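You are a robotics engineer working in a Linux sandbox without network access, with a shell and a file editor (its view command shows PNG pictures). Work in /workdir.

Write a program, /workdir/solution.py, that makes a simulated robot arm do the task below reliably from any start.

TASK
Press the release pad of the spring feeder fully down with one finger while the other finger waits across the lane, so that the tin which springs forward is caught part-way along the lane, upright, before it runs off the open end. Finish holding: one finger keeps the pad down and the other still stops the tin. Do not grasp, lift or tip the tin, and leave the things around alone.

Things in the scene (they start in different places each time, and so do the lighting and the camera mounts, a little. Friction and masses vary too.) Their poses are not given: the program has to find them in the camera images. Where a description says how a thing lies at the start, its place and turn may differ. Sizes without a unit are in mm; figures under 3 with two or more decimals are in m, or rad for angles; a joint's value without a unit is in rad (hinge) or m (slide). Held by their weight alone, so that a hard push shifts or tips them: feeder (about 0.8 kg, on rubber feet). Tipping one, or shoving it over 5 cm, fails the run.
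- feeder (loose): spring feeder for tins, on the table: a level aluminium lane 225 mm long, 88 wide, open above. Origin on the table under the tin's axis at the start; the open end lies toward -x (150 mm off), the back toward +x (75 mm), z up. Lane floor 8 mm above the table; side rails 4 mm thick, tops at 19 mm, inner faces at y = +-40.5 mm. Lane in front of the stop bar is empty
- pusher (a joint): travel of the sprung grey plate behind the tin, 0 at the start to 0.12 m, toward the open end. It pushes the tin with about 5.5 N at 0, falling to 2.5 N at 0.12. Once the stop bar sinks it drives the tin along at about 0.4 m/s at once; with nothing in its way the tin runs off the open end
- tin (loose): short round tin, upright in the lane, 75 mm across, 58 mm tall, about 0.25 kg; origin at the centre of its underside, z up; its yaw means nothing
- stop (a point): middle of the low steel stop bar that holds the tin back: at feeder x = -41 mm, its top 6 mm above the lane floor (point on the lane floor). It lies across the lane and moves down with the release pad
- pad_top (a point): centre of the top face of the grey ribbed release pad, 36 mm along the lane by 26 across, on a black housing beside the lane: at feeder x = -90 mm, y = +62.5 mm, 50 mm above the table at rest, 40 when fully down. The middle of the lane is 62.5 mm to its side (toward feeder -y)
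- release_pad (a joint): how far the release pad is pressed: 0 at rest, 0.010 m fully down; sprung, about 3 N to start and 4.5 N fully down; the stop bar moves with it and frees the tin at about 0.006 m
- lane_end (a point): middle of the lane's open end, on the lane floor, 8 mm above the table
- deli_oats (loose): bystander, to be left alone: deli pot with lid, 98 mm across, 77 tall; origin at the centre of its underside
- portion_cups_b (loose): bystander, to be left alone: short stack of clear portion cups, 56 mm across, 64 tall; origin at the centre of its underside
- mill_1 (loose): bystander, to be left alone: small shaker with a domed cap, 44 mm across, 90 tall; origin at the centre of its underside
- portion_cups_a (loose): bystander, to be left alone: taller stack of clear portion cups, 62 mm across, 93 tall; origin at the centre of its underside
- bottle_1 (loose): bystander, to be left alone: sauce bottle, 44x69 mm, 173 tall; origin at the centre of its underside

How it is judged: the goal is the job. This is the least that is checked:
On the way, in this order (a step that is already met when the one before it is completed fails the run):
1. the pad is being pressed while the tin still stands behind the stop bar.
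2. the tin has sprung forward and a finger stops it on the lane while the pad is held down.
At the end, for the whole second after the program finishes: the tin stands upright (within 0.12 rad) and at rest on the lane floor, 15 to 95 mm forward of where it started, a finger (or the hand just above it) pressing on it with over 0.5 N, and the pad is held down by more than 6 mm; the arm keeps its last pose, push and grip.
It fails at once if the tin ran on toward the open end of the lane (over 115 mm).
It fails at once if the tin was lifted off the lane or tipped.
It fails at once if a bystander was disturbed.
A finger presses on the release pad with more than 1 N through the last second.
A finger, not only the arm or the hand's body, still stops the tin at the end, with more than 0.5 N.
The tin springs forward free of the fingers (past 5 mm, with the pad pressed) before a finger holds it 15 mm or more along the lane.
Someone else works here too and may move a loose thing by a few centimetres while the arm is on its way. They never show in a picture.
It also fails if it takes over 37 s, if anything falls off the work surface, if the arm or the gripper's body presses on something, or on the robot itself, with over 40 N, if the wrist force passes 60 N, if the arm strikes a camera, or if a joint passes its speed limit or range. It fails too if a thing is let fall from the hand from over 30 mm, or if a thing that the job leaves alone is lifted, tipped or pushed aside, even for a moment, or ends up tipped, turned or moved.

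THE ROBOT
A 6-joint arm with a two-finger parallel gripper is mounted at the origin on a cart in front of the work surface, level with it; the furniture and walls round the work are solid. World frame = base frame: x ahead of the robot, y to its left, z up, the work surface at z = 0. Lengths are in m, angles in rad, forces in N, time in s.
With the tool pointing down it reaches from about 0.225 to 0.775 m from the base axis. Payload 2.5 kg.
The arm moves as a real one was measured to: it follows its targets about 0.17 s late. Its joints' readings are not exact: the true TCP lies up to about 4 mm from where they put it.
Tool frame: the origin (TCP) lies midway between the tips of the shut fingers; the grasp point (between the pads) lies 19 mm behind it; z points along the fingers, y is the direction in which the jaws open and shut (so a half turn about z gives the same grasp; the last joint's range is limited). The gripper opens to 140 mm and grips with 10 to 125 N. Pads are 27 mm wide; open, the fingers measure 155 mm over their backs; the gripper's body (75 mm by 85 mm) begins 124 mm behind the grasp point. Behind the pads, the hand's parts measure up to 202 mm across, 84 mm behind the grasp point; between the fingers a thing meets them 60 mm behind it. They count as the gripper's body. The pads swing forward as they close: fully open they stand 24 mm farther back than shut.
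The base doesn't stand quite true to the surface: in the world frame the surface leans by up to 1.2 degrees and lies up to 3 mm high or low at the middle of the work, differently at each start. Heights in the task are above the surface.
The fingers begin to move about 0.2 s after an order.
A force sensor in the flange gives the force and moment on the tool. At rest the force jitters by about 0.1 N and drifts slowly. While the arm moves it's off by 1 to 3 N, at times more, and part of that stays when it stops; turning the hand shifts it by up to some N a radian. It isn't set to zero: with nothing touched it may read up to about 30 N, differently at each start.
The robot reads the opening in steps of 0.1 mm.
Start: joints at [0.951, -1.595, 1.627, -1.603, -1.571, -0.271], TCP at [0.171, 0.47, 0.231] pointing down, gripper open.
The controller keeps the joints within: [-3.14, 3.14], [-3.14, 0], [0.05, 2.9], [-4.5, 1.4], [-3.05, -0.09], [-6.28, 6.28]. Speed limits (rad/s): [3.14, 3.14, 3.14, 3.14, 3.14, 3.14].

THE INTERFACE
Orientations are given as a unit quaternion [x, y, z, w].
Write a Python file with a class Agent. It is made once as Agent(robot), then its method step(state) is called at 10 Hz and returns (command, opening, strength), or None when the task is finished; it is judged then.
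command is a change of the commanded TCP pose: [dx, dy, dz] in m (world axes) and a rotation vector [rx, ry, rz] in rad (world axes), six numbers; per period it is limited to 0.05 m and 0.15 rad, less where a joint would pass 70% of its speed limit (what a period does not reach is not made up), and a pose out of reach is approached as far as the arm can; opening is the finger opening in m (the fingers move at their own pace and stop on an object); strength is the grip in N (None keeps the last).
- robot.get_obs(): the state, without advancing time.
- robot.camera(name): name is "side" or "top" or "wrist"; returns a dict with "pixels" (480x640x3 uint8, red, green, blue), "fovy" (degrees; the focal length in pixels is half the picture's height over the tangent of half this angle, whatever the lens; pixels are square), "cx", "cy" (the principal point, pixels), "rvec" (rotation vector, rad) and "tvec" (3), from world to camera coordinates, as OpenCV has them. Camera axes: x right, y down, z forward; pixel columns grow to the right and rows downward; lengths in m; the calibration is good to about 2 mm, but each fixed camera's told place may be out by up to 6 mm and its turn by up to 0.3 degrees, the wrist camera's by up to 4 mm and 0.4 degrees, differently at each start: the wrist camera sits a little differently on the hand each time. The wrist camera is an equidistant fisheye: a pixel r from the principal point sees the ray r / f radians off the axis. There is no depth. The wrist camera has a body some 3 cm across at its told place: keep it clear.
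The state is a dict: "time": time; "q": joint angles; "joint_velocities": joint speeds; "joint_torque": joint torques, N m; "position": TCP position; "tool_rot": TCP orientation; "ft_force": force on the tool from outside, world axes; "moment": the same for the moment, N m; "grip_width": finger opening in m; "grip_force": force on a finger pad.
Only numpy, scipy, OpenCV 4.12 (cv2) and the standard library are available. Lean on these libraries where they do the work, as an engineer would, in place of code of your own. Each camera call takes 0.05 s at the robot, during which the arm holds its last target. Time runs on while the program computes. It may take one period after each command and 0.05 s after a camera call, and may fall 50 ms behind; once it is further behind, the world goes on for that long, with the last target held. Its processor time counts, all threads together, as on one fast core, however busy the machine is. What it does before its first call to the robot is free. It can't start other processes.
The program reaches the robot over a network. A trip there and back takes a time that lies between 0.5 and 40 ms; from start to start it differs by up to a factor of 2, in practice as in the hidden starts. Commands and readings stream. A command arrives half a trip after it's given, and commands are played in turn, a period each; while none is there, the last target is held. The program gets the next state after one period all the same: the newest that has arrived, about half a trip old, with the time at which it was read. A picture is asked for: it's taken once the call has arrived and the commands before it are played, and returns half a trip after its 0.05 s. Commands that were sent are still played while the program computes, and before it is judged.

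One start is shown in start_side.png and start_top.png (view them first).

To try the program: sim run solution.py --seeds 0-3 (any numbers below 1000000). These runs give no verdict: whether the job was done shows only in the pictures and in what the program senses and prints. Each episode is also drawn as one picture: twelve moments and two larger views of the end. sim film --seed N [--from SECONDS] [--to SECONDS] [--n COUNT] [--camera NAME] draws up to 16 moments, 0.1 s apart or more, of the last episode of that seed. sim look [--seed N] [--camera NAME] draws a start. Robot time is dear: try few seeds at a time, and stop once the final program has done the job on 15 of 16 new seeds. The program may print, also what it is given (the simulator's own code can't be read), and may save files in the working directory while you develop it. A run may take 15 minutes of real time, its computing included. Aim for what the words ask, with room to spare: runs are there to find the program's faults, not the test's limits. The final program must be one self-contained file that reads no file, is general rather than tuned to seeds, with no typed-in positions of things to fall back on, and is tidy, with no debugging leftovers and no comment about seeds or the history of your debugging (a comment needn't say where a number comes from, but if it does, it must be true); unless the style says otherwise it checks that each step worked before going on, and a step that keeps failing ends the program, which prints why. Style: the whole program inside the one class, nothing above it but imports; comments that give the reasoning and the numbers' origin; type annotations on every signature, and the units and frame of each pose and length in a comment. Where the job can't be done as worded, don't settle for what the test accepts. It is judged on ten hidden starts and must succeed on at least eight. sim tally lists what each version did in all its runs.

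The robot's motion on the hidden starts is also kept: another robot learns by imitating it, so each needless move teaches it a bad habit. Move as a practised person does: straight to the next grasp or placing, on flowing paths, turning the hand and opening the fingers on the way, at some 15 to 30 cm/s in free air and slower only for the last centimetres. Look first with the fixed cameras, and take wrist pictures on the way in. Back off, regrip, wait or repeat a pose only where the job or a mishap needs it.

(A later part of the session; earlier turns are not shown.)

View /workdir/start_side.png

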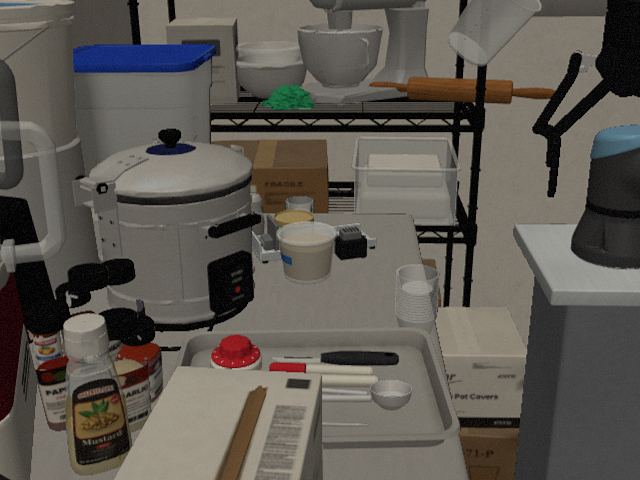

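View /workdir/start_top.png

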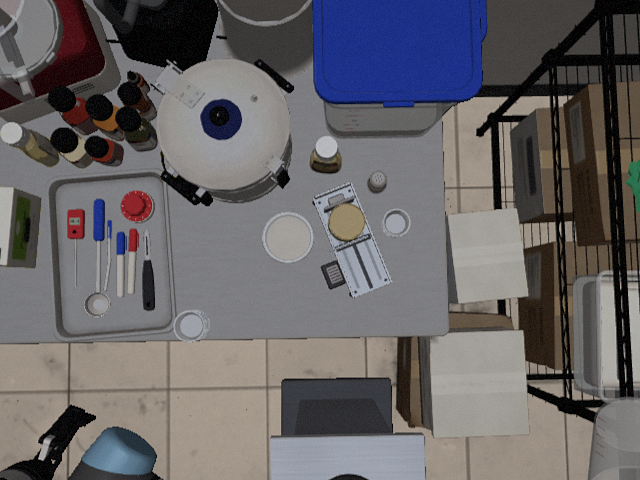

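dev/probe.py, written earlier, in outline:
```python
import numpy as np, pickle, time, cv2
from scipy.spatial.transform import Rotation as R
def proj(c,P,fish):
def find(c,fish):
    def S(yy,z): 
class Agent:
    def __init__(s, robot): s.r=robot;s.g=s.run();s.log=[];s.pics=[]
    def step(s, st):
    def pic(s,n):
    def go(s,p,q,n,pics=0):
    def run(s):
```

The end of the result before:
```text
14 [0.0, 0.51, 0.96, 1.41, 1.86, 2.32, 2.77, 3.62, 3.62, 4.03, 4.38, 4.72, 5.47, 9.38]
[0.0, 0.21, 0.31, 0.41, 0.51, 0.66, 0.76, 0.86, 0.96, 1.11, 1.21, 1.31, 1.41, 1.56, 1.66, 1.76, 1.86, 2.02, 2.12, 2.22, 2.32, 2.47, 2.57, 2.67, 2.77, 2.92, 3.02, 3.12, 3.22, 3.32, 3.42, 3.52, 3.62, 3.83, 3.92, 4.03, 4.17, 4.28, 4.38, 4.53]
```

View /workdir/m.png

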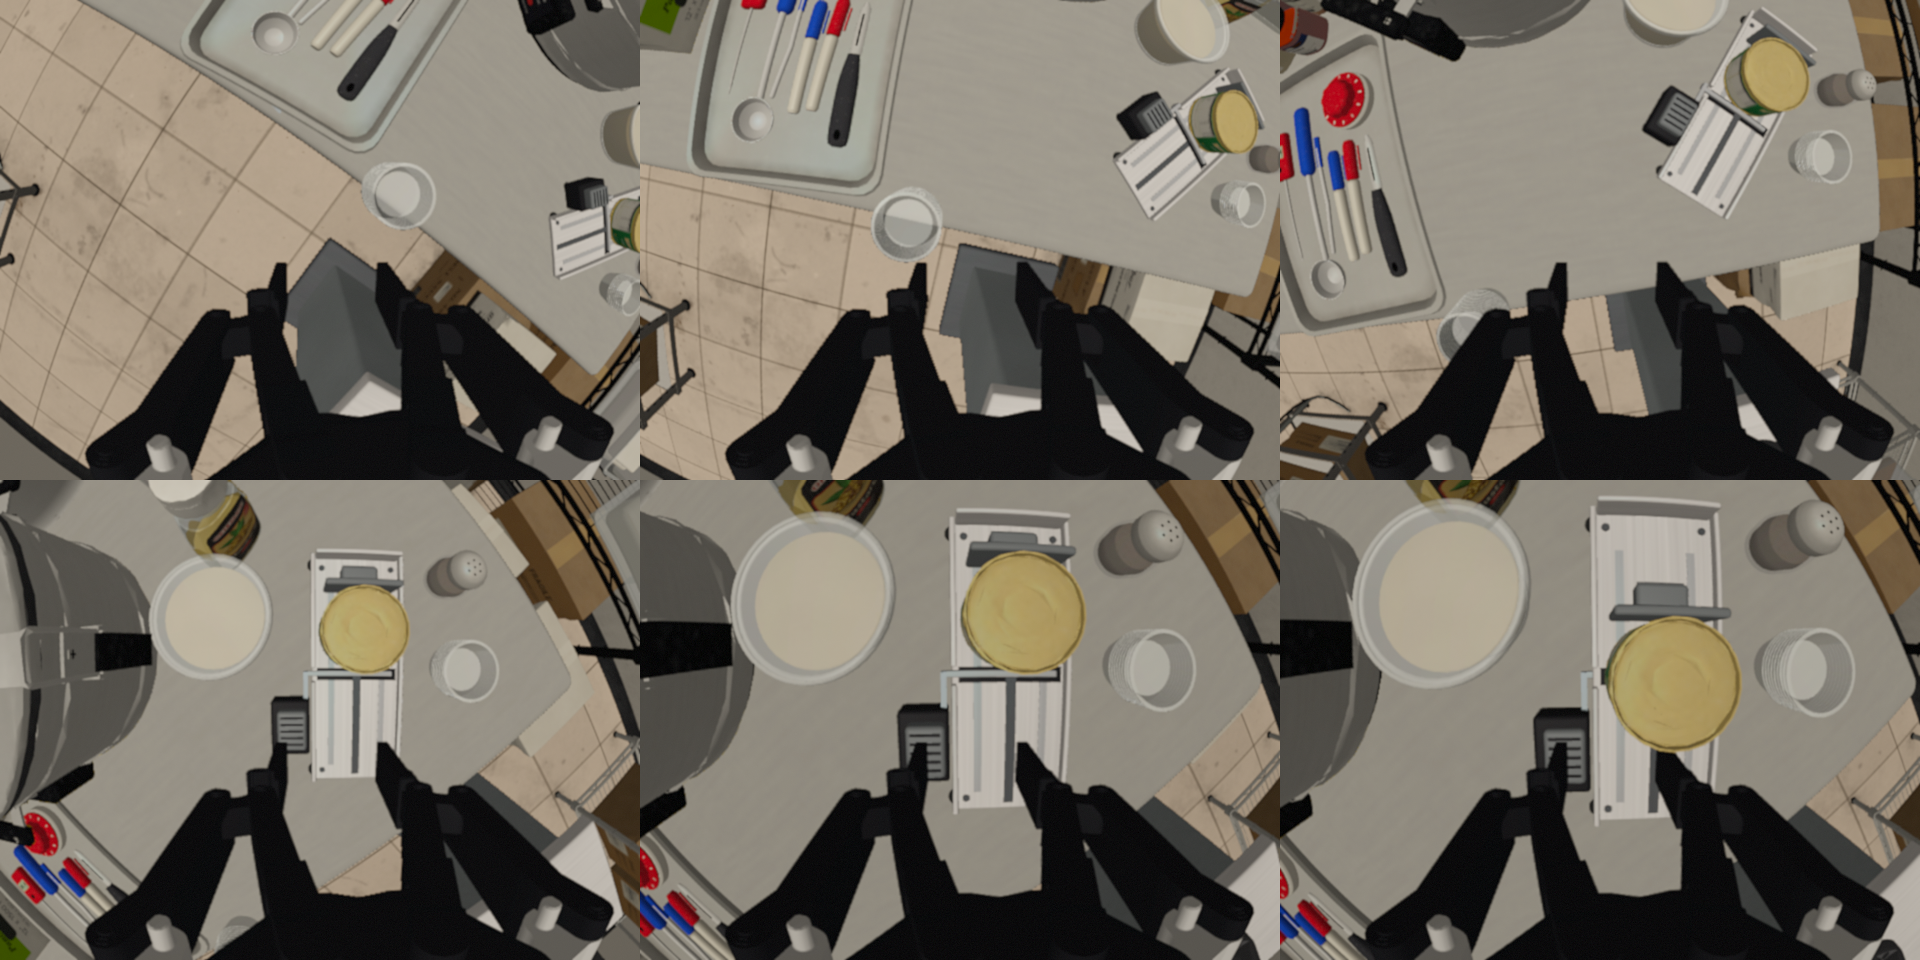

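```bash
cd /workdir; cat > dev/c.py <<'E'
import pickle,glob,numpy as np,cv2,sys
sys.path.insert(0,'dev')
from probe import *
log,pics=pickle.load(open(sorted(glob.glob('data/p_*'))[-1],'rb'))
w=[c for n,st,c in pics if n=='wrist']
out=[]
for c,z in ((w[7],.008),(w[-2],.008),(w[-2],.05),(w[-2],.066)):
    X,Y=np.meshgrid(np.arange(.09,-.16,-.00025),np.arange(.09,-.05,-.00025),indexing='ij')
    P=R.from_euler('z',-.692).apply(np.stack([X,Y,0*X+z],-1).reshape(-1,3)).reshape(*X.shape,3)+[.5603,-.0252,0]
    im=cv2.remap(c['pixels'],*proj(c,P,1),cv2.INTER_CUBIC)
    for x in range(-150,90,10):
        cv2.line(im,(0,(90-x)*4),(8,(90-x)*4),(255,0,0));cv2.putText(im,str(x),(10,(90-x)*4+4),0,.4,(255,0,0))
    for y in range(-40,90,10):
        cv2.line(im,((90-y)*4,0),((90-y)*4,8),(255,0,0));cv2.putText(im,str(y),((90-y)*4-8,20),0,.4,(255,0,0))
    out.append(im)
cv2.imwrite('m.png',np.hstack(out[:2])[...,::-1]);cv2.imwrite('z.png',np.hstack(out[2:])[...,::-1])
E
python3 dev/c.py
```

View /workdir/m.png

View /workdir/z.png

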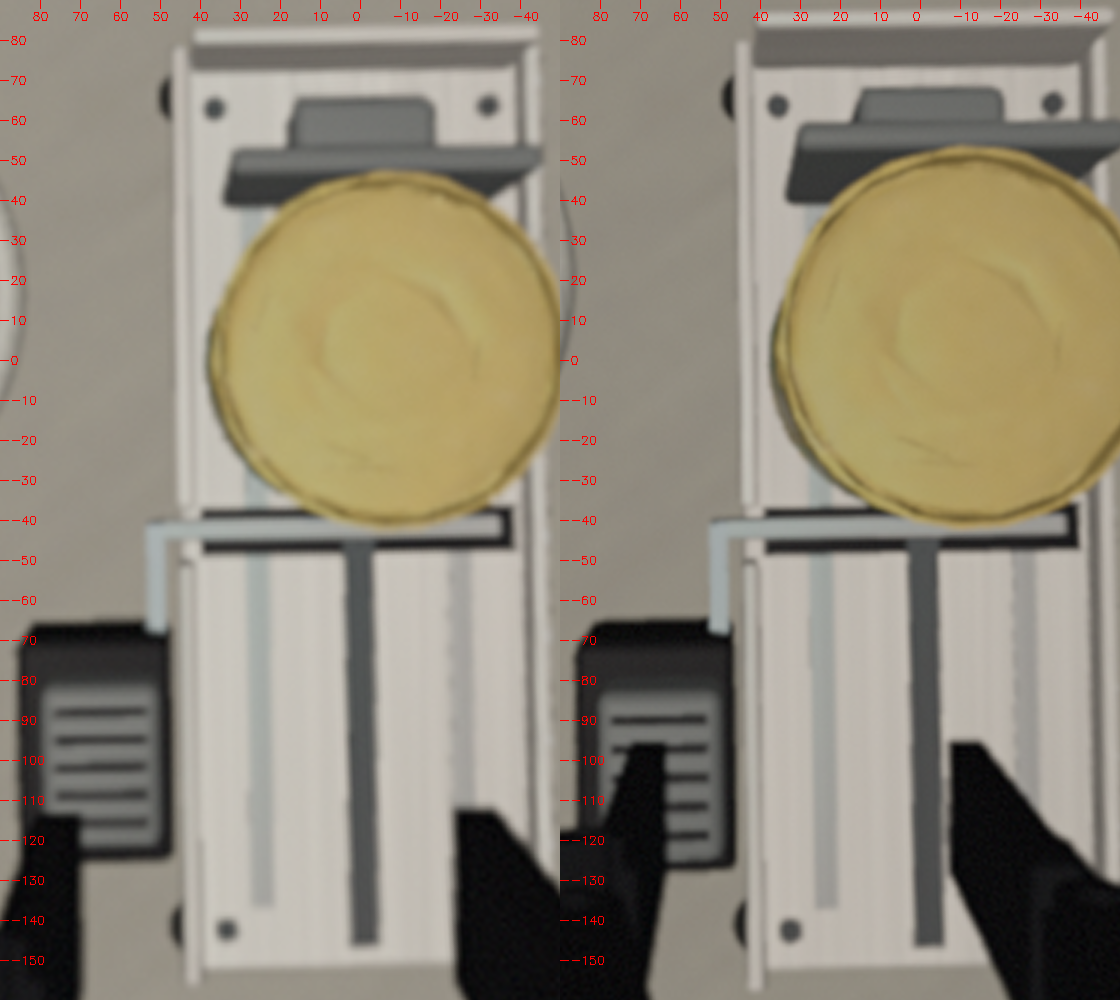

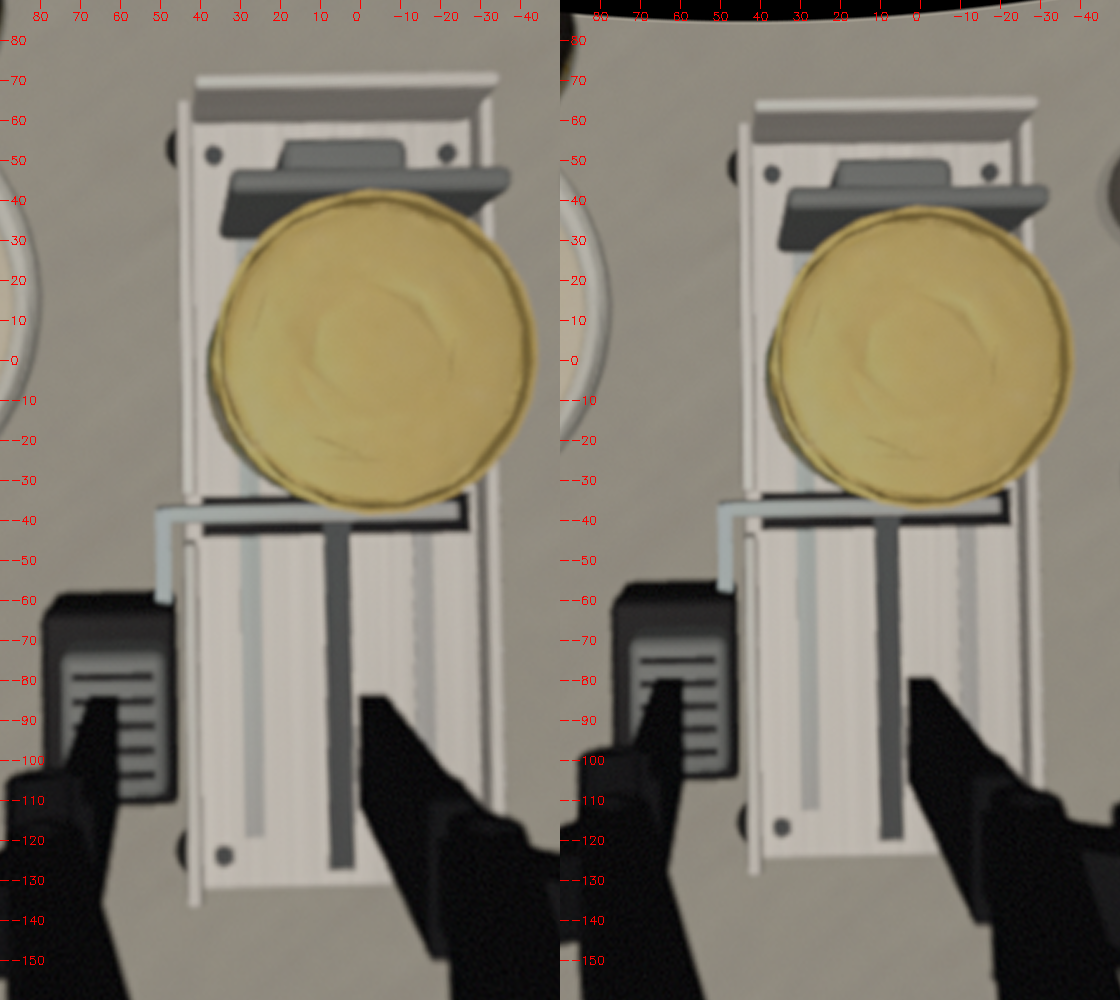

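```bash
cd /workdir; cat > dev/d.py <<'E'
import pickle,glob,numpy as np,cv2,sys
sys.path.insert(0,'dev')
from probe import *
log,pics=pickle.load(open(sorted(glob.glob('data/p_*'))[-1],'rb'))
w=[c for n,st,c in pics if n=='wrist']
def S(c,x,y,z):
    x,y=np.broadcast_arrays(np.atleast_2d(x),np.atleast_2d(y))
    P=R.from_euler('z',-.705).apply(np.stack([x,y,0*x+z+4],-1).reshape(-1,3)/1e3).reshape(*x.shape,3)+[.5605,-.0252,0]
    return cv2.remap(cv2.cvtColor(c['pixels'],cv2.COLOR_RGB2GRAY).astype('f'),*proj(c,P,1),cv2.INTER_CUBIC)
s=np.arange(-3,3.01,.1)
def edge(c,x,y,z,nx,ny):
    t=np.linspace(-1,1,5)[:,None]
    g=np.gradient(S(c,x+nx*s-ny*t,y+ny*s+nx*t,z).mean(0)).clip(0)**3;o=(g@s)/g.sum()
    return round(float(x+o*nx if nx else y+o*ny),1)
for c in (w[6],w[7],w[-2],w[-1]):
    print('--')
    for x,y in ((63,34),(63,-34),(-141,34)):
        X,Y=np.meshgrid(x+s*1.7,y+s*1.7);g=S(c,X,Y,8);m=g<(g.min()+np.median(g[0]))/2
        print('screw',X[m].mean().round(1),Y[m].mean().round(1),np.sqrt(m.sum()*.17**2/np.pi).round(1))
    print('slot',[(edge(c,x,3.5,8,0,1),edge(c,x,-3.5,8,0,-1)) for x in(-55,-135)],edge(c,-144,0,8,-1,0))
    print('end',edge(c,-150,15,8,1,0),'back',edge(c,71,25,8,-1,0),'groove',edge(c,-46,15,8,-1,0),edge(c,-46,-15,8,-1,0),edge(c,-36,35,8,1,0))
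    print('pad',edge(c,-72,62,50,-1,0),edge(c,-108,56,50,1,0),edge(c,-75,49.5,50,0,1),edge(c,-75,75.5,50,0,-1))
E
python3 dev/d.py; for s in $(seq 10 29); do sim look --seed $s --camera top; done > l.txt; python3 -c "
import cv2,numpy as np
im=[cv2.imread(l.split()[-1])[60:380,160:520] for l in open('l.txt')]
cv2.imwrite('m.png',np.vstack([np.hstack(im[i:i+5]) for i in range(0,20,5)]))"
```

View /workdir/m.png

```text
--
screw 60.8 36.8 2.4
screw 62.9 -30.7 1.3
screw -141.2 30.8 2.0
slot [(2.9, -4.0), (1.0, -6.0)] -144.8
end -150.2 back 70.4 groove -47.9 -47.2 -37.5
pad -73.7 -108.7 48.5 73.4
--
screw 61.4 37.1 2.4
screw 63.0 -30.5 1.8
screw -141.5 31.5 2.2
slot [(3.3, -3.6), (1.3, -5.7)] -145.2
end -150.4 back 70.9 groove -48.0 -46.9 -37.6
pad -73.6 -108.5 48.6 73.7
--
screw 61.8 36.4 2.6
screw 63.2 -31.2 2.0
screw -141.4 30.8 2.3
slot [(2.8, -4.6), (0.7, -6.3)] -145.0
end -150.0 back 71.4 groove -47.8 -47.0 -37.5
pad -73.3 -108.6 47.8 73.3
--
screw 62.0 36.1 2.7
screw 63.4 -31.5 2.1
screw -141.2 30.5 2.2
slot [(2.1, -1.4), (0.8, -6.3)] -144.8
end -149.9 back 71.5 groove -47.4 -44.9 -37.0
pad -70.8 -106.2 47.4 74.5
```

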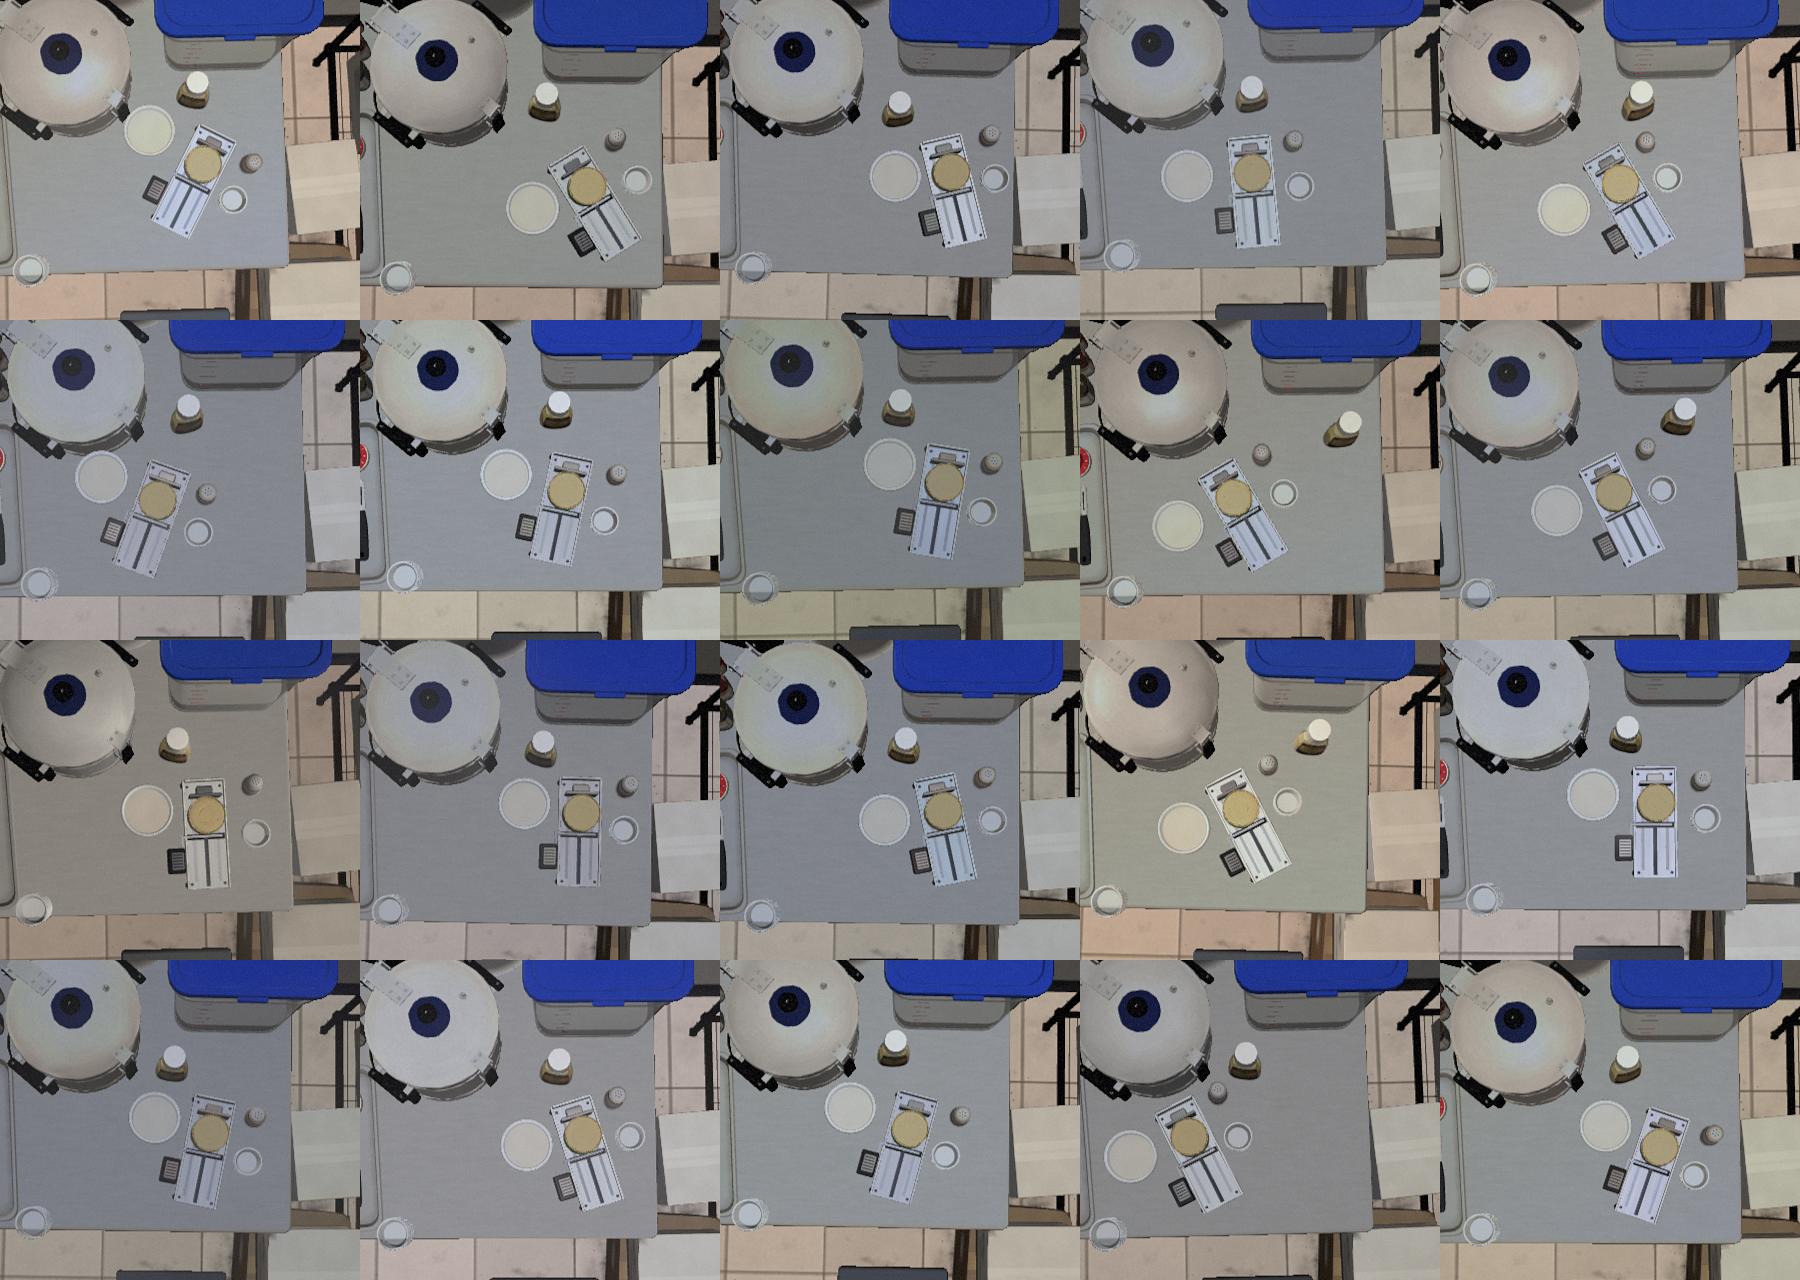

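```bash
cd /workdir; cat > solution.py <<'E'
from collections.abc import Generator
from typing import Any

import cv2
import numpy as np
from scipy.optimize import least_squares
from scipy.spatial.transform import Rotation


class Agent:
    """Presses the feeder's release pad with one finger and catches the tin with the other.

    The hand points down with its jaws across the lane, opened so that one finger is over the
    pad and the other over the middle of the lane. One straight push down then does both jobs.

    Units are m, rad, N and s unless a comment says otherwise. Frames:
      world:  the robot's base, z up.
      feeder: origin on the table under the waiting tin, open end to -x, pad to +y, z up.
    A "feeder pose" is [x, y, z, yaw] of the feeder frame in the world frame.
    """

    # One period's order: TCP change (world; m, rotation vector), opening (m), grip (N).
    Order = tuple[np.ndarray, float, float]
    DT = 0.1  # s, control period

    # The feeder, from the task's description (feeder frame, m).
    FLOOR_Z = 0.008
    LID_Z = 0.066  # lane floor + the tin's 58 mm
    TIN_RADIUS = 0.0375
    PAD_TOP = np.array([-0.090, 0.0625, 0.050])
    PAD_TRAVEL = 0.010

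    # The fingers are 7.5 mm thick ((155 - 140) / 2), so at this opening their middles are the
    # 62.5 mm from pad to mid-lane apart. The 27 mm wide lane finger then meets the tin after
    # 90 - 13.5 - 37.5 = 39 mm, and overlaps its upper 22 mm when the stop bar lets go.
    OPENING = 0.055  # m
    GRIP = 60.0  # N; nothing is gripped, this only keeps the jaws firm
    # TCP when the finger first touches the pad (feeder frame, m). The TCP is between the shut
    # tips; at this opening the linkage holds the tips about 2.5 mm higher.
    TOUCH = np.array([PAD_TOP[0], PAD_TOP[1] / 2, PAD_TOP[2] - 0.0025])
    # The slow descent starts this far above: wrist camera's place (4 mm) + lean + fit.
    STANDOFF = 0.008  # m

    CRUISE_SPEED = 0.27  # m/s, across the table
    SINK_SPEED = 0.16  # m/s, downward in free air
    TOUCH_SPEED = 0.018  # m/s; finds the pad's height to one period's travel, 1.8 mm
    # On the pad's end stop the force grows by about 8 N per mm ordered (measured), and the
    # arm runs 0.17 s late: this speed keeps the overshoot to a few newtons.
    SEAT_SPEED = 0.003  # m/s
    BRAKING = 0.45  # m/s^2, planned
    MAX_ACCEL = 0.9  # m/s^2, leaves room to follow a goal that moves

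    # "grip_force" was measured to be the mean of both fingers' contact forces, with far less
    # noise than the wrist sensor: 1.7 N on touching the pad, about 4.5 N with the tin caught.
    TOUCH_FORCE = 0.8  # N
    CATCH_FORCE = 3.0  # N; the pad's spring alone gives at most 4.5 / 2
    SEAT_RISE = 0.9  # N; the spring adds under 0.1 N per mm, so this can only be the end stop
    # Upward wrist force at which the push ends regardless; spring and tin friction give 10 N.
    PUSH_LIMIT = 20.0  # N

    def __init__(self, robot: Any) -> None:
        self.robot = robot
        self.state: dict[str, Any] = {}
        self.feeder = np.zeros(4)  # latest feeder pose (world), first set by the top camera
        self.position = np.zeros(3)  # commanded TCP (world, m)
        self.rotation = Rotation.identity()  # commanded tool orientation (world)
        self.velocity = np.zeros(3)  # commanded TCP velocity (world, m/s)
        self.edge_points, self.edge_normals = self.model_edges()
        self.shade_points, self.shades = self.model_shades()
        self.orders = self.work()

    def step(self, state: dict[str, Any]) -> Order | None:
        self.state = state
        try:
            return next(self.orders, None)
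        except RuntimeError as failure:
            print(f"Stopped: {failure}")
            return None

    # ------------------------------------------------------------------ the job

    def work(self) -> Generator[Order, None, None]:
        """The whole job; each yield is one control period."""
        self.position = np.array(self.state["position"], float)
        self.rotation = Rotation.from_quat(self.state["tool_rot"])
        if not any(self.look("top") for _ in range(3)):
            raise RuntimeError("the top camera does not show the feeder")

        for _ in range(3):
            if (yield from self.approach()):
                # The wrist sensor is not zeroed and drifts: take its zero just before contact.
                force_zero = np.array(self.state["ft_force"])  # world, N
                touch_z = yield from self.touch_pad(force_zero)
                if touch_z is not None:
                    break
            print("Missed the pad: rising to look again.")
            yield from self.rise()
        else:
            raise RuntimeError("no finger came down on the pad in three tries")

        # From here on there is no second try: lifting would let the tin run off.
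        yield from self.press(touch_z, force_zero)
        yield from self.check_hold(force_zero)

    def approach(self) -> Generator[Order, None, bool]:
        """Sweeps in one arc to just above the pad, following the feeder if someone moves it.

        Returns False if a finger bumps into something or the last pictures show no feeder.
        """
        ceiling = self.position[2]  # world z, m: the arc never climbs above its start
        blind = 0  # wrist pictures in a row without the feeder
        for tick in range(90):
            if self.state["grip_force"] > self.TOUCH_FORCE and tick > 15:
                return False  # (the jaws are still closing during the first ticks)
            offset = self.standoff_offset()
            arrived = np.hypot(*offset[:2]) < 0.003 and offset[2] > -0.002
            # The feeder is in the wrist camera's view from about 0.15 m out. Each picture
            # holds the arm for 0.05 s, so they are spaced out, with a last one on arrival.
            if arrived or (np.hypot(*offset[:2]) < 0.15 and tick % 4 == 0):
                blind = 0 if self.look("wrist") else blind + 1
                offset = self.standoff_offset()
                if arrived and blind == 0 and np.hypot(*offset[:2]) < 0.004:
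                    if abs(self.state["grip_width"] - self.OPENING) > 0.003:
                        raise RuntimeError("the fingers did not reach their opening")
                    return True
                if blind >= 3 and offset[2] > -0.04:
                    return False
            yield self.steer(offset, ceiling)
        return False

    def touch_pad(self, force_zero: np.ndarray) -> Generator[Order, None, float | None]:
        """Sinks until the pad is felt. Returns the last TCP height (world, m) read before that."""
        lowest = self.to_world(self.feeder, self.TOUCH)[2] - 0.012  # vision's error + the lag
        free_z = self.state["position"][2]
        while self.position[2] > lowest:
            # What is left of the sideways error is taken out on the way down.
            sideways = self.standoff_offset()[:2] / 2
            yield self.move(np.append(sideways, -self.TOUCH_SPEED * self.DT))
            if self.wrist_force(force_zero)[2] > self.PUSH_LIMIT:
                return None  # something hard, not the sprung pad
            if self.state["grip_force"] > self.TOUCH_FORCE:
                return free_z
            free_z = self.state["position"][2]
        return None

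    def press(self, touch_z: float, force_zero: np.ndarray) -> Generator[Order, None, None]:
        """Pushes the pad from touch_z (TCP, world, m) down to its end stop, catching the tin."""
        # The pad was first met at or below touch_z, so this height is short of the end stop.
        brisk_z = touch_z - self.PAD_TRAVEL + 0.0007
        lowest = touch_z - self.PAD_TRAVEL - 0.006
        caught_force = np.inf  # least finger force since the tin arrived, N
        while self.position[2] > lowest:
            sink = np.clip(self.position[2] - brisk_z,
                           self.SEAT_SPEED * self.DT, self.TOUCH_SPEED * self.DT)
            yield self.move(np.array([0.0, 0.0, -sink]))
            finger_force = self.state["grip_force"]
            deep = self.state["position"][2] < touch_z - self.PAD_TRAVEL + 0.001
            if self.wrist_force(force_zero)[2] > self.PUSH_LIMIT:
                if deep:
                    return
                raise RuntimeError("the finger was blocked before the pad was fully down")
            if deep and finger_force > caught_force + self.SEAT_RISE:
                return
            if finger_force > self.CATCH_FORCE:
                caught_force = min(caught_force, finger_force)
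        raise RuntimeError("the pad's end stop was not felt")

    def check_hold(self, force_zero: np.ndarray) -> Generator[Order, None, None]:
        """Lets the arm settle, then checks by force and by sight that the tin is held."""
        for _ in range(3):
            yield self.move(np.zeros(3))
        force = self.wrist_force(force_zero)  # feeder axes, N
        lid = self.find_lids(self.picture("wrist"), self.feeder[:3], 0.17)[0]  # world xy, m
        # The lid in the feeder frame, m; negative x is forward along the lane.
        x, y, _ = Rotation.from_euler("z", -self.feeder[3]).apply([*(lid - self.feeder[:2]), 0])
        if not (0.015 < -x < 0.095 and abs(y) < 0.010):
            raise RuntimeError("the tin is not seen part-way along the lane")
        # The pad's spring gives 4.5 N, the pusher over 4 N at this travel.
        if force[2] < 3.0 or force[0] > -1.5:
            raise RuntimeError("the fingers do not feel both the pad and the tin")
        print(f"Holding: tin caught {-x * 1000:.0f} mm along the lane; "
              f"{force[2]:.1f} N down, {-force[0]:.1f} N along the lane.")

    def rise(self) -> Generator[Order, None, None]:
        """Lifts the fingers straight up, clear of the tin and the things around, after a miss."""
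        clear_z = self.feeder[2] + 0.14  # world, m
        while self.position[2] < clear_z:
            speed = min(max(self.velocity[2], 0.0) + self.MAX_ACCEL * self.DT, self.SINK_SPEED)
            yield self.move(np.array([0.0, 0.0, speed * self.DT]))

    # ------------------------------------------------------------------ motion

    def standoff_offset(self) -> np.ndarray:
        """From the commanded TCP to the start of the slow descent (world, m)."""
        return self.to_world(self.feeder, self.TOUCH + [0, 0, self.STANDOFF]) - self.position

    def steer(self, offset: np.ndarray, ceiling: float) -> Order:
        """One period of the arc toward a goal at offset (world, m), below world z = ceiling."""
        distance, height = np.hypot(*offset[:2]), -offset[2]
        speed = min(self.CRUISE_SPEED, self.stopping_speed(distance))
        # The TCP stays above a parabola that ends vertically at the goal. 30 mm out it is
        # 0.11 m above the table, over the 93 mm of the tallest cups and pots near the path.
        left = max(distance - speed * self.DT - 0.004, 0.0)
        arc = min(0.36 * np.sqrt(left), height + ceiling - self.position[2])
        sink = min(self.SINK_SPEED, max(self.stopping_speed(height), self.TOUCH_SPEED))
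        climb = np.clip((arc - height) / self.DT, -sink, self.SINK_SPEED)
        wanted = np.append(offset[:2] * speed / max(distance, 1e-9), climb)  # world, m/s
        change = wanted - self.velocity
        change *= min(1.0, self.MAX_ACCEL * self.DT / max(np.linalg.norm(change), 1e-9))
        shift = (self.velocity + change) * self.DT

        # Tool x along the lane puts the wrist camera over the tin, where it sees the whole
        # feeder. The turn is spread over the way and is done 50 mm before the goal.
        facing = Rotation.from_euler("xz", [np.pi, self.feeder[3]])
        turn = (facing * self.rotation.inv()).as_rotvec()
        turn *= np.linalg.norm(shift[:2]) / (distance - 0.05) if distance > 0.08 else 0.6
        turn *= min(1.0, 0.12 / max(np.linalg.norm(turn), 1e-9))  # the limit is 0.15 a period
        return self.move(shift, Rotation.from_rotvec(turn))

    def stopping_speed(self, distance: float) -> float:
        """The speed (m/s) from which braking in whole periods ends after distance (m)."""
        distance, half_step = max(distance, 0.0), self.BRAKING * self.DT / 2
        braked = np.sqrt(half_step ** 2 + 2 * self.BRAKING * distance) - half_step
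        return min(braked, distance / self.DT)

    def move(self, shift: np.ndarray, turn: Rotation = Rotation.identity()) -> Order:
        """The order for a shift (m) and a turn of the TCP, in world axes; notes the new target."""
        self.position = self.position + shift
        self.rotation = turn * self.rotation
        self.velocity = shift / self.DT
        return np.concatenate([shift, turn.as_rotvec()]), self.OPENING, self.GRIP

    def wrist_force(self, force_zero: np.ndarray) -> np.ndarray:
        """The force on the tool (feeder axes, N), less the sensor's zero (world axes, N)."""
        return Rotation.from_euler("z", -self.feeder[3]).apply(self.state["ft_force"] - force_zero)

    # ------------------------------------------------------------------ vision

    def look(self, name: str) -> bool:
        """Takes a picture and updates the feeder pose from it. Returns whether it was found."""
        camera = self.picture(name)
        if name == "top":
            # Search all the table that lies within 0.3 m of this camera's axis.
            axis = camera["rotation"][2]
            centre, reach = camera["place"] - axis * camera["place"][2] / axis[2], 0.30
        else:
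            centre, reach = self.feeder[:3], 0.13  # the lid, moved by up to some 8 cm
        for lid in self.find_lids(camera, centre, reach):
            pose, support = self.fit_edges(camera, self.find_heading(camera, lid, centre[2]))
            if support > 0.5:
                self.feeder = pose
                return True
        return False

    def picture(self, name: str) -> dict[str, Any]:
        """A camera's picture, with its world-to-camera rotation and its place (world, m)."""
        camera = dict(self.robot.camera(name))
        camera["rotation"] = Rotation.from_rotvec(camera["rvec"]).as_matrix()
        camera["place"] = -camera["rotation"].T @ camera["tvec"]
        camera["focal"] = len(camera["pixels"]) / 2 / np.tan(np.radians(camera["fovy"]) / 2)
        camera["fisheye"] = name == "wrist"
        camera["grey"] = cv2.cvtColor(camera["pixels"], cv2.COLOR_RGB2GRAY).astype(np.float32)
        return camera

    def find_lids(self, camera: dict[str, Any], centre: np.ndarray, reach: float) -> np.ndarray:
        """The three likeliest places (world xy, m) of the tin's gold lid, best first.

        Searches a square out to reach (m) from centre, a point on the table (world, m).
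        """
        cell = 0.002  # m, about one pixel of the top camera
        span = np.arange(-reach, reach, cell)
        grid = centre + np.stack(np.meshgrid(span, span, [self.LID_Z]), axis=-1)[:, :, 0]
        red, green, blue = cv2.split(self.sample(camera, "pixels", grid).astype(np.float32))
        gold = (np.minimum(red, green) - blue) / (red + green + blue + 60)
        # Gold in a disc of the lid's size less gold around it: the light's tint cancels.
        disc = np.hypot(*np.mgrid[-24:25, -24:25]) < self.TIN_RADIUS / cell
        score = cv2.filter2D(gold, -1, disc / disc.sum() - ~disc / (~disc).sum())
        lids = []
        for _ in range(3):
            column, row = cv2.minMaxLoc(score)[3]
            lids.append(grid[row, column, :2])
            cv2.circle(score, (column, row), int(self.TIN_RADIUS / cell), -1.0, cv2.FILLED)
        return np.array(lids)

    def find_heading(self, camera: dict[str, Any], lid: np.ndarray, table_z: float) -> np.ndarray:
        """A rough feeder pose (world) from the lid's place (world xy, m) and the table's z (m)."""
        poses = np.array([[*lid, table_z, yaw] for yaw in np.radians(np.arange(-180, 180, 1.0))])
        seen = self.sample(camera, "grey", self.to_world(poses[:, None], self.shade_points))
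        match = cv2.matchTemplate(seen, self.shades[None], cv2.TM_CCOEFF_NORMED)
        return poses[match.argmax()]

    def fit_edges(self, camera: dict[str, Any], pose: np.ndarray) -> tuple[np.ndarray, float]:
        """Refines a feeder pose (world) on the model's edges; also gives the share that match.

        The table's lean is left out: 1.2 degrees moves the pad by under 2 mm.
        """
        pixel = (camera["place"][2] - pose[2]) / camera["focal"]  # m, at the table
        for reach in (0.006, 0.004, 0.003):  # m, searched to each side of an edge
            points = self.to_world(pose, self.edge_points)
            normals = Rotation.from_euler("z", pose[3]).apply(self.edge_normals)
            steps = np.linspace(-reach, reach, 41)
            profile = self.sample(camera, "grey", points[:, None] + steps[:, None] * normals[:, None])
            profile = cv2.GaussianBlur(profile, (0, 1), pixel / 2 / (steps[1] - steps[0]))
            slope = np.gradient(profile, steps, axis=1) * pixel  # grey levels per pixel
            best = slope.argmax(axis=1)
            found = (slope.max(axis=1) > 4) & (best > 0) & (best < len(steps) - 1)
            if found.mean() < 0.3:
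                return pose, 0.0

            # How far each edge seems to move along its normal per unit of x, y, z and yaw.
            # Height shows as parallax, which is what makes it measurable without depth.
            rays = points - camera["place"]
            parallax = -np.sum(normals * rays, axis=1) / rays[:, 2]
            lever = np.cross(points - pose[:3], normals)[:, 2]
            jacobian = np.column_stack([normals[:, :2], parallax, lever])[found] / pixel
            measured = steps[best[found]] / pixel
            # The top camera is too far off to tell height: a weak pull holds it near z = 0.
            jacobian = np.vstack([jacobian, [0, 0, 1 / 0.02, 0]])
            measured = np.append(measured, -pose[2] / 0.02)
            fit = least_squares(lambda change: jacobian @ change - measured, np.zeros(4),
                                jac=lambda _: jacobian.copy(), loss="cauchy", f_scale=0.7,
                                x_scale=[0.001, 0.001, 0.003, 0.01], ftol=1e-3, max_nfev=12)
            pose = pose + fit.x
        matched = np.abs(fit.fun[:-1]) < max(0.6, 0.001 / pixel)  # 0.6 pixel or 1 mm
        return pose, matched.sum() / len(points)

    @staticmethod
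    def sample(camera: dict[str, Any], layer: str, points: np.ndarray) -> np.ndarray:
        """The picture's values at a 2-D array of points (world, m)."""
        x, y, z = np.moveaxis((points - camera["place"]) @ camera["rotation"].T, -1, 0)
        if camera["fisheye"]:
            radius = np.hypot(x, y) + 1e-9
            scale = camera["focal"] * np.arctan2(radius, z) / radius
        else:
            scale = camera["focal"] / z
        return cv2.remap(camera[layer], (scale * x + camera["cx"]).astype(np.float32),
                         (scale * y + camera["cy"]).astype(np.float32), cv2.INTER_LINEAR,
                         borderMode=cv2.BORDER_REPLICATE)

    @staticmethod
    def to_world(pose: np.ndarray, points: np.ndarray) -> np.ndarray:
        """Points from the feeder frame to the world (m); poses and points broadcast."""
        cos, sin = np.cos(pose[..., 3]), np.sin(pose[..., 3])
        x, y, z = np.moveaxis(points, -1, 0)
        return np.stack([pose[..., 0] + cos * x - sin * y,
                         pose[..., 1] + sin * x + cos * y, pose[..., 2] + z], axis=-1)

    @classmethod
    def model_edges(cls) -> tuple[np.ndarray, np.ndarray]:
        """Points on the feeder's strong edges (feeder frame, m) and their dark-to-light normals.

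        The pad's outline is from the task's description; the markings on the lane floor were
        measured in wrist pictures. The lane's own outline is not used: in some light the lane
        is as grey as the table.
        """
        floor, top = cls.FLOOR_Z * 1000, cls.PAD_TOP[2] * 1000
        rows = []  # x, y, z in mm, then the normal's x, y
        for side in (-1, 1):
            rows += [(x, 3.5 * side, floor, 0, side) for x in range(-140, -50, 6)]  # slot
            rows += [(-47.4, y * side, floor, -1, 0) for y in range(8, 33, 4)]  # stop's groove
            rows += [(x, 62.5 + 13 * side, top, 0, -side) for x in range(-103, -74, 4)]  # pad
            rows += [(-90 + 18 * side, y, top, -side, 0) for y in range(53, 73, 4)]
            for x in (-141, 62.5):  # screw heads, 5 mm across
                for angle in np.radians(range(0, 360, 60)):
                    cos, sin = np.cos(angle), np.sin(angle)
                    rows.append((x + 2.5 * cos, 34 * side + 2.5 * sin, floor, cos, sin))
        rows += [(-145, y, floor, -1, 0) for y in (-1.5, 0, 1.5)]  # the slot's end
        table = np.array(rows)
        return table[:, :3] / 1000, np.column_stack([table[:, 3:], np.zeros(len(table))])

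    @classmethod
    def model_shades(cls) -> tuple[np.ndarray, np.ndarray]:
        """Points on the feeder (feeder frame, m) and their rough brightness, 0 to 1."""
        floor = cls.FLOOR_Z * 1000
        rows = []  # x, y, z in mm, then the brightness
        for x in range(-138, -55, 6):  # the dark slot down the middle of the light floor
            rows += [(x, y, floor, 0.3) for y in (-1.5, 0, 1.5)]
            rows += [(x, y, floor, 1.0) for y in (-15, -9, 9, 15)]
        for x in range(-106, -73, 4):  # the grey pad, and the black housing outside it
            rows += [(x, 62.5, 50, 0.4), (x, 79, 38, 0.1)]
        table = np.array(rows)
        return table[:, :3] / 1000, table[:, 3].astype(np.float32)
E
cat > dev/off.py <<'E'
import pickle,glob,numpy as np,cv2,sys,time
sys.path.insert(0,'.')
from solution import Agent
np.set_printoptions(precision=4,suppress=True,linewidth=150)
class Rb:
    def camera(s,n): return s.c
class A(Agent):
    def fit_edges(s,c,p):
        o=super().fit_edges(c,p);print('     ',p,o[0],round(o[1],2));return o
r=Rb()
for f in sys.argv[1:]:
    log,pics=pickle.load(open(f,'rb'));a=A(r)
    for n,st,c in pics:
        if n=='side':continue
        r.c=c;t=time.process_time();ok=a.look(n);print(n,round(st['time'],2),st['position'],ok,round(time.process_time()-t,3))
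for f in glob.glob('data/g_*'):
    st,c=pickle.load(open(f,'rb'));r.c=c['top'];print(A(r).look('top'))
E
OMP_NUM_THREADS=1 python3 dev/off.py data/p_*
```

```text
      [ 0.7999 -0.068   0.     -1.85  ] [ 0.7999 -0.068   0.     -1.85  ] 0.0
      [ 0.7999 -0.186   0.     -1.4137] [ 0.8016 -0.1895 -0.001  -1.3688] 0.21
      [ 0.8019 -0.032   0.     -1.9024] [ 0.8019 -0.032   0.     -1.9024] 0.0
top 0.0 [0.1709 0.4699 0.2312] False 0.136
      [-0.13   -0.094   0.      1.2217] [-0.13   -0.094   0.      1.2217] 0.0
      [-0.04    0.126   0.     -1.2566] [-0.04    0.126   0.     -1.2566] 0.0
      [-0.128  -0.13    0.      1.0472] [-0.128  -0.13    0.      1.0472] 0.0
wrist 0.0 [0.1709 0.4699 0.2312] False 0.029
      [-0.068  -0.13    0.     -2.0071] [-0.068  -0.13    0.     -2.0071] 0.0
      [0.128 0.02  0.    1.309] [0.128 0.02  0.    1.309] 0.0
      [0.122  0.06   0.     2.3038] [0.122  0.06   0.     2.3038] 0.0
wrist 0.51 [0.1794 0.4597 0.2292] False 0.032
      [-0.13    0.12    0.      1.0123] [-0.13    0.12    0.      1.0123] 0.0
      [ 0.018  -0.13    0.      1.0647] [ 0.018  -0.13    0.      1.0647] 0.0
      [-0.12   -0.09    0.      2.3736] [-0.12   -0.09    0.      2.3736] 0.0
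wrist 0.96 [0.2183 0.4132 0.2202] False 0.032
      [ 0.09   -0.128   0.     -2.0769] [ 0.09   -0.128   0.     -2.0769] 0.0
      [ 0.082   0.1     0.     -0.3142] [ 0.082   0.1     0.     -0.3142] 0.0
      [ 0.128  -0.088   0.     -1.9199] [ 0.128  -0.088   0.     -1.9199] 0.0
wrist 1.41 [0.28   0.3393 0.2057] False 0.034
      [ 0.126  -0.13    0.      0.8029] [ 0.126  -0.13    0.      0.8029] 0.0
      [ 0.09   -0.128   0.      1.1694] [ 0.09   -0.128   0.      1.1694] 0.0
      [ 0.128  -0.038   0.      1.0123] [ 0.128  -0.038   0.      1.0123] 0.0
wrist 1.86 [0.3521 0.2524 0.1888] False 0.036
      [ 0.086  -0.086   0.      0.4538] [ 0.086  -0.086   0.      0.4538] 0.0
      [ 0.034  -0.13    0.      0.4712] [ 0.034  -0.13    0.      0.4712] 0.0
      [ 0.124 -0.086  0.     0.   ] [ 0.124 -0.086  0.     0.   ] 0.0
wrist 2.32 [0.4227 0.1667 0.1721] False 0.043
      [ 0.128  -0.128   0.      0.5411] [ 0.128  -0.128   0.      0.5411] 0.0
      [ 0.1    -0.036   0.      0.1222] [ 0.1    -0.036   0.      0.1222] 0.0
      [-0.13   -0.13    0.     -0.3665] [-0.13   -0.13    0.     -0.3665] 0.0
wrist 2.77 [0.4798 0.097  0.1586] False 0.032
      [ 0.08   -0.13    0.      3.1241] [ 0.08   -0.13    0.      3.1241] 0.0
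      [ 0.044  -0.128   0.      0.2618] [ 0.044  -0.128   0.      0.2618] 0.0
      [ 0.124   0.      0.     -0.0349] [ 0.124   0.      0.     -0.0349] 0.0
wrist 3.62 [0.5157 0.053  0.15  ] False 0.044
      [ 0.082  -0.128   0.      3.1067] [ 0.082  -0.128   0.      3.1067] 0.0
      [ 0.046  -0.13    0.      0.2443] [ 0.0618 -0.1286  0.0111  0.2134] 0.0
      [ 0.128   0.      0.     -0.0524] [ 0.128   0.      0.     -0.0524] 0.0
wrist 3.62 [0.5157 0.053  0.15  ] False 0.045
      [ 0.084  -0.13    0.      3.1241] [ 0.084  -0.13    0.      3.1241] 0.0
      [ 0.048  -0.128   0.     -2.7576] [ 0.048  -0.128   0.     -2.7576] 0.0
      [ 0.012 -0.13   0.    -2.81 ] [ 0.012 -0.13   0.    -2.81 ] 0.0
wrist 4.03 [0.5155 0.0532 0.1453] False 0.042
      [ 0.126  -0.118   0.      3.0369] [ 0.126  -0.118   0.      3.0369] 0.0
      [ 0.036  -0.13    0.     -2.7402] [ 0.036  -0.13    0.     -2.7402] 0.0
      [ 0.092  -0.13    0.     -3.1067] [ 0.092  -0.13    0.     -3.1067] 0.0
wrist 4.38 [0.5142 0.0543 0.1221] False 0.031
      [ 0.122  -0.114   0.     -2.7576] [ 0.122  -0.114   0.     -2.7576] 0.0
      [ 0.088  -0.004   0.     -0.0175] [ 0.088  -0.004   0.     -0.0175] 0.0
      [-0.128   0.054   0.      0.0524] [-0.128   0.054   0.      0.0524] 0.0
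wrist 4.72 [0.5123 0.0559 0.0906] False 0.034
      [0.05  0.024 0.    0.   ] [0.05  0.024 0.    0.   ] 0.0
      [0.014 0.032 0.    0.   ] [0.014 0.032 0.    0.   ] 0.0
      [-0.13    0.068   0.      0.0349] [-0.13    0.068   0.      0.0349] 0.0
wrist 5.47 [0.5104 0.0574 0.0621] False 0.038
      [ 0.082   0.026   0.     -0.0175] [ 0.082   0.026   0.     -0.0175] 0.0
      [-0.128   0.076   0.      0.0175] [-0.128   0.076   0.      0.0175] 0.0
      [ 0.046   0.034   0.     -0.0175] [ 0.046   0.034   0.     -0.0175] 0.0
wrist 9.38 [0.5105 0.0579 0.0408] False 0.041
      [ 0.7999 -0.068   0.     -1.85  ] [ 0.7999 -0.068   0.     -1.85  ] 0.0
      [ 0.7999 -0.186   0.     -1.4137] [ 0.8016 -0.1895 -0.001  -1.3688] 0.21
      [ 0.8019 -0.032   0.     -1.9024] [ 0.8019 -0.032   0.     -1.9024] 0.0
False
      [0.5554 0.0823 0.     0.6283] [ 0.5572  0.0824 -0.0115  0.6279] 1.0
True
```

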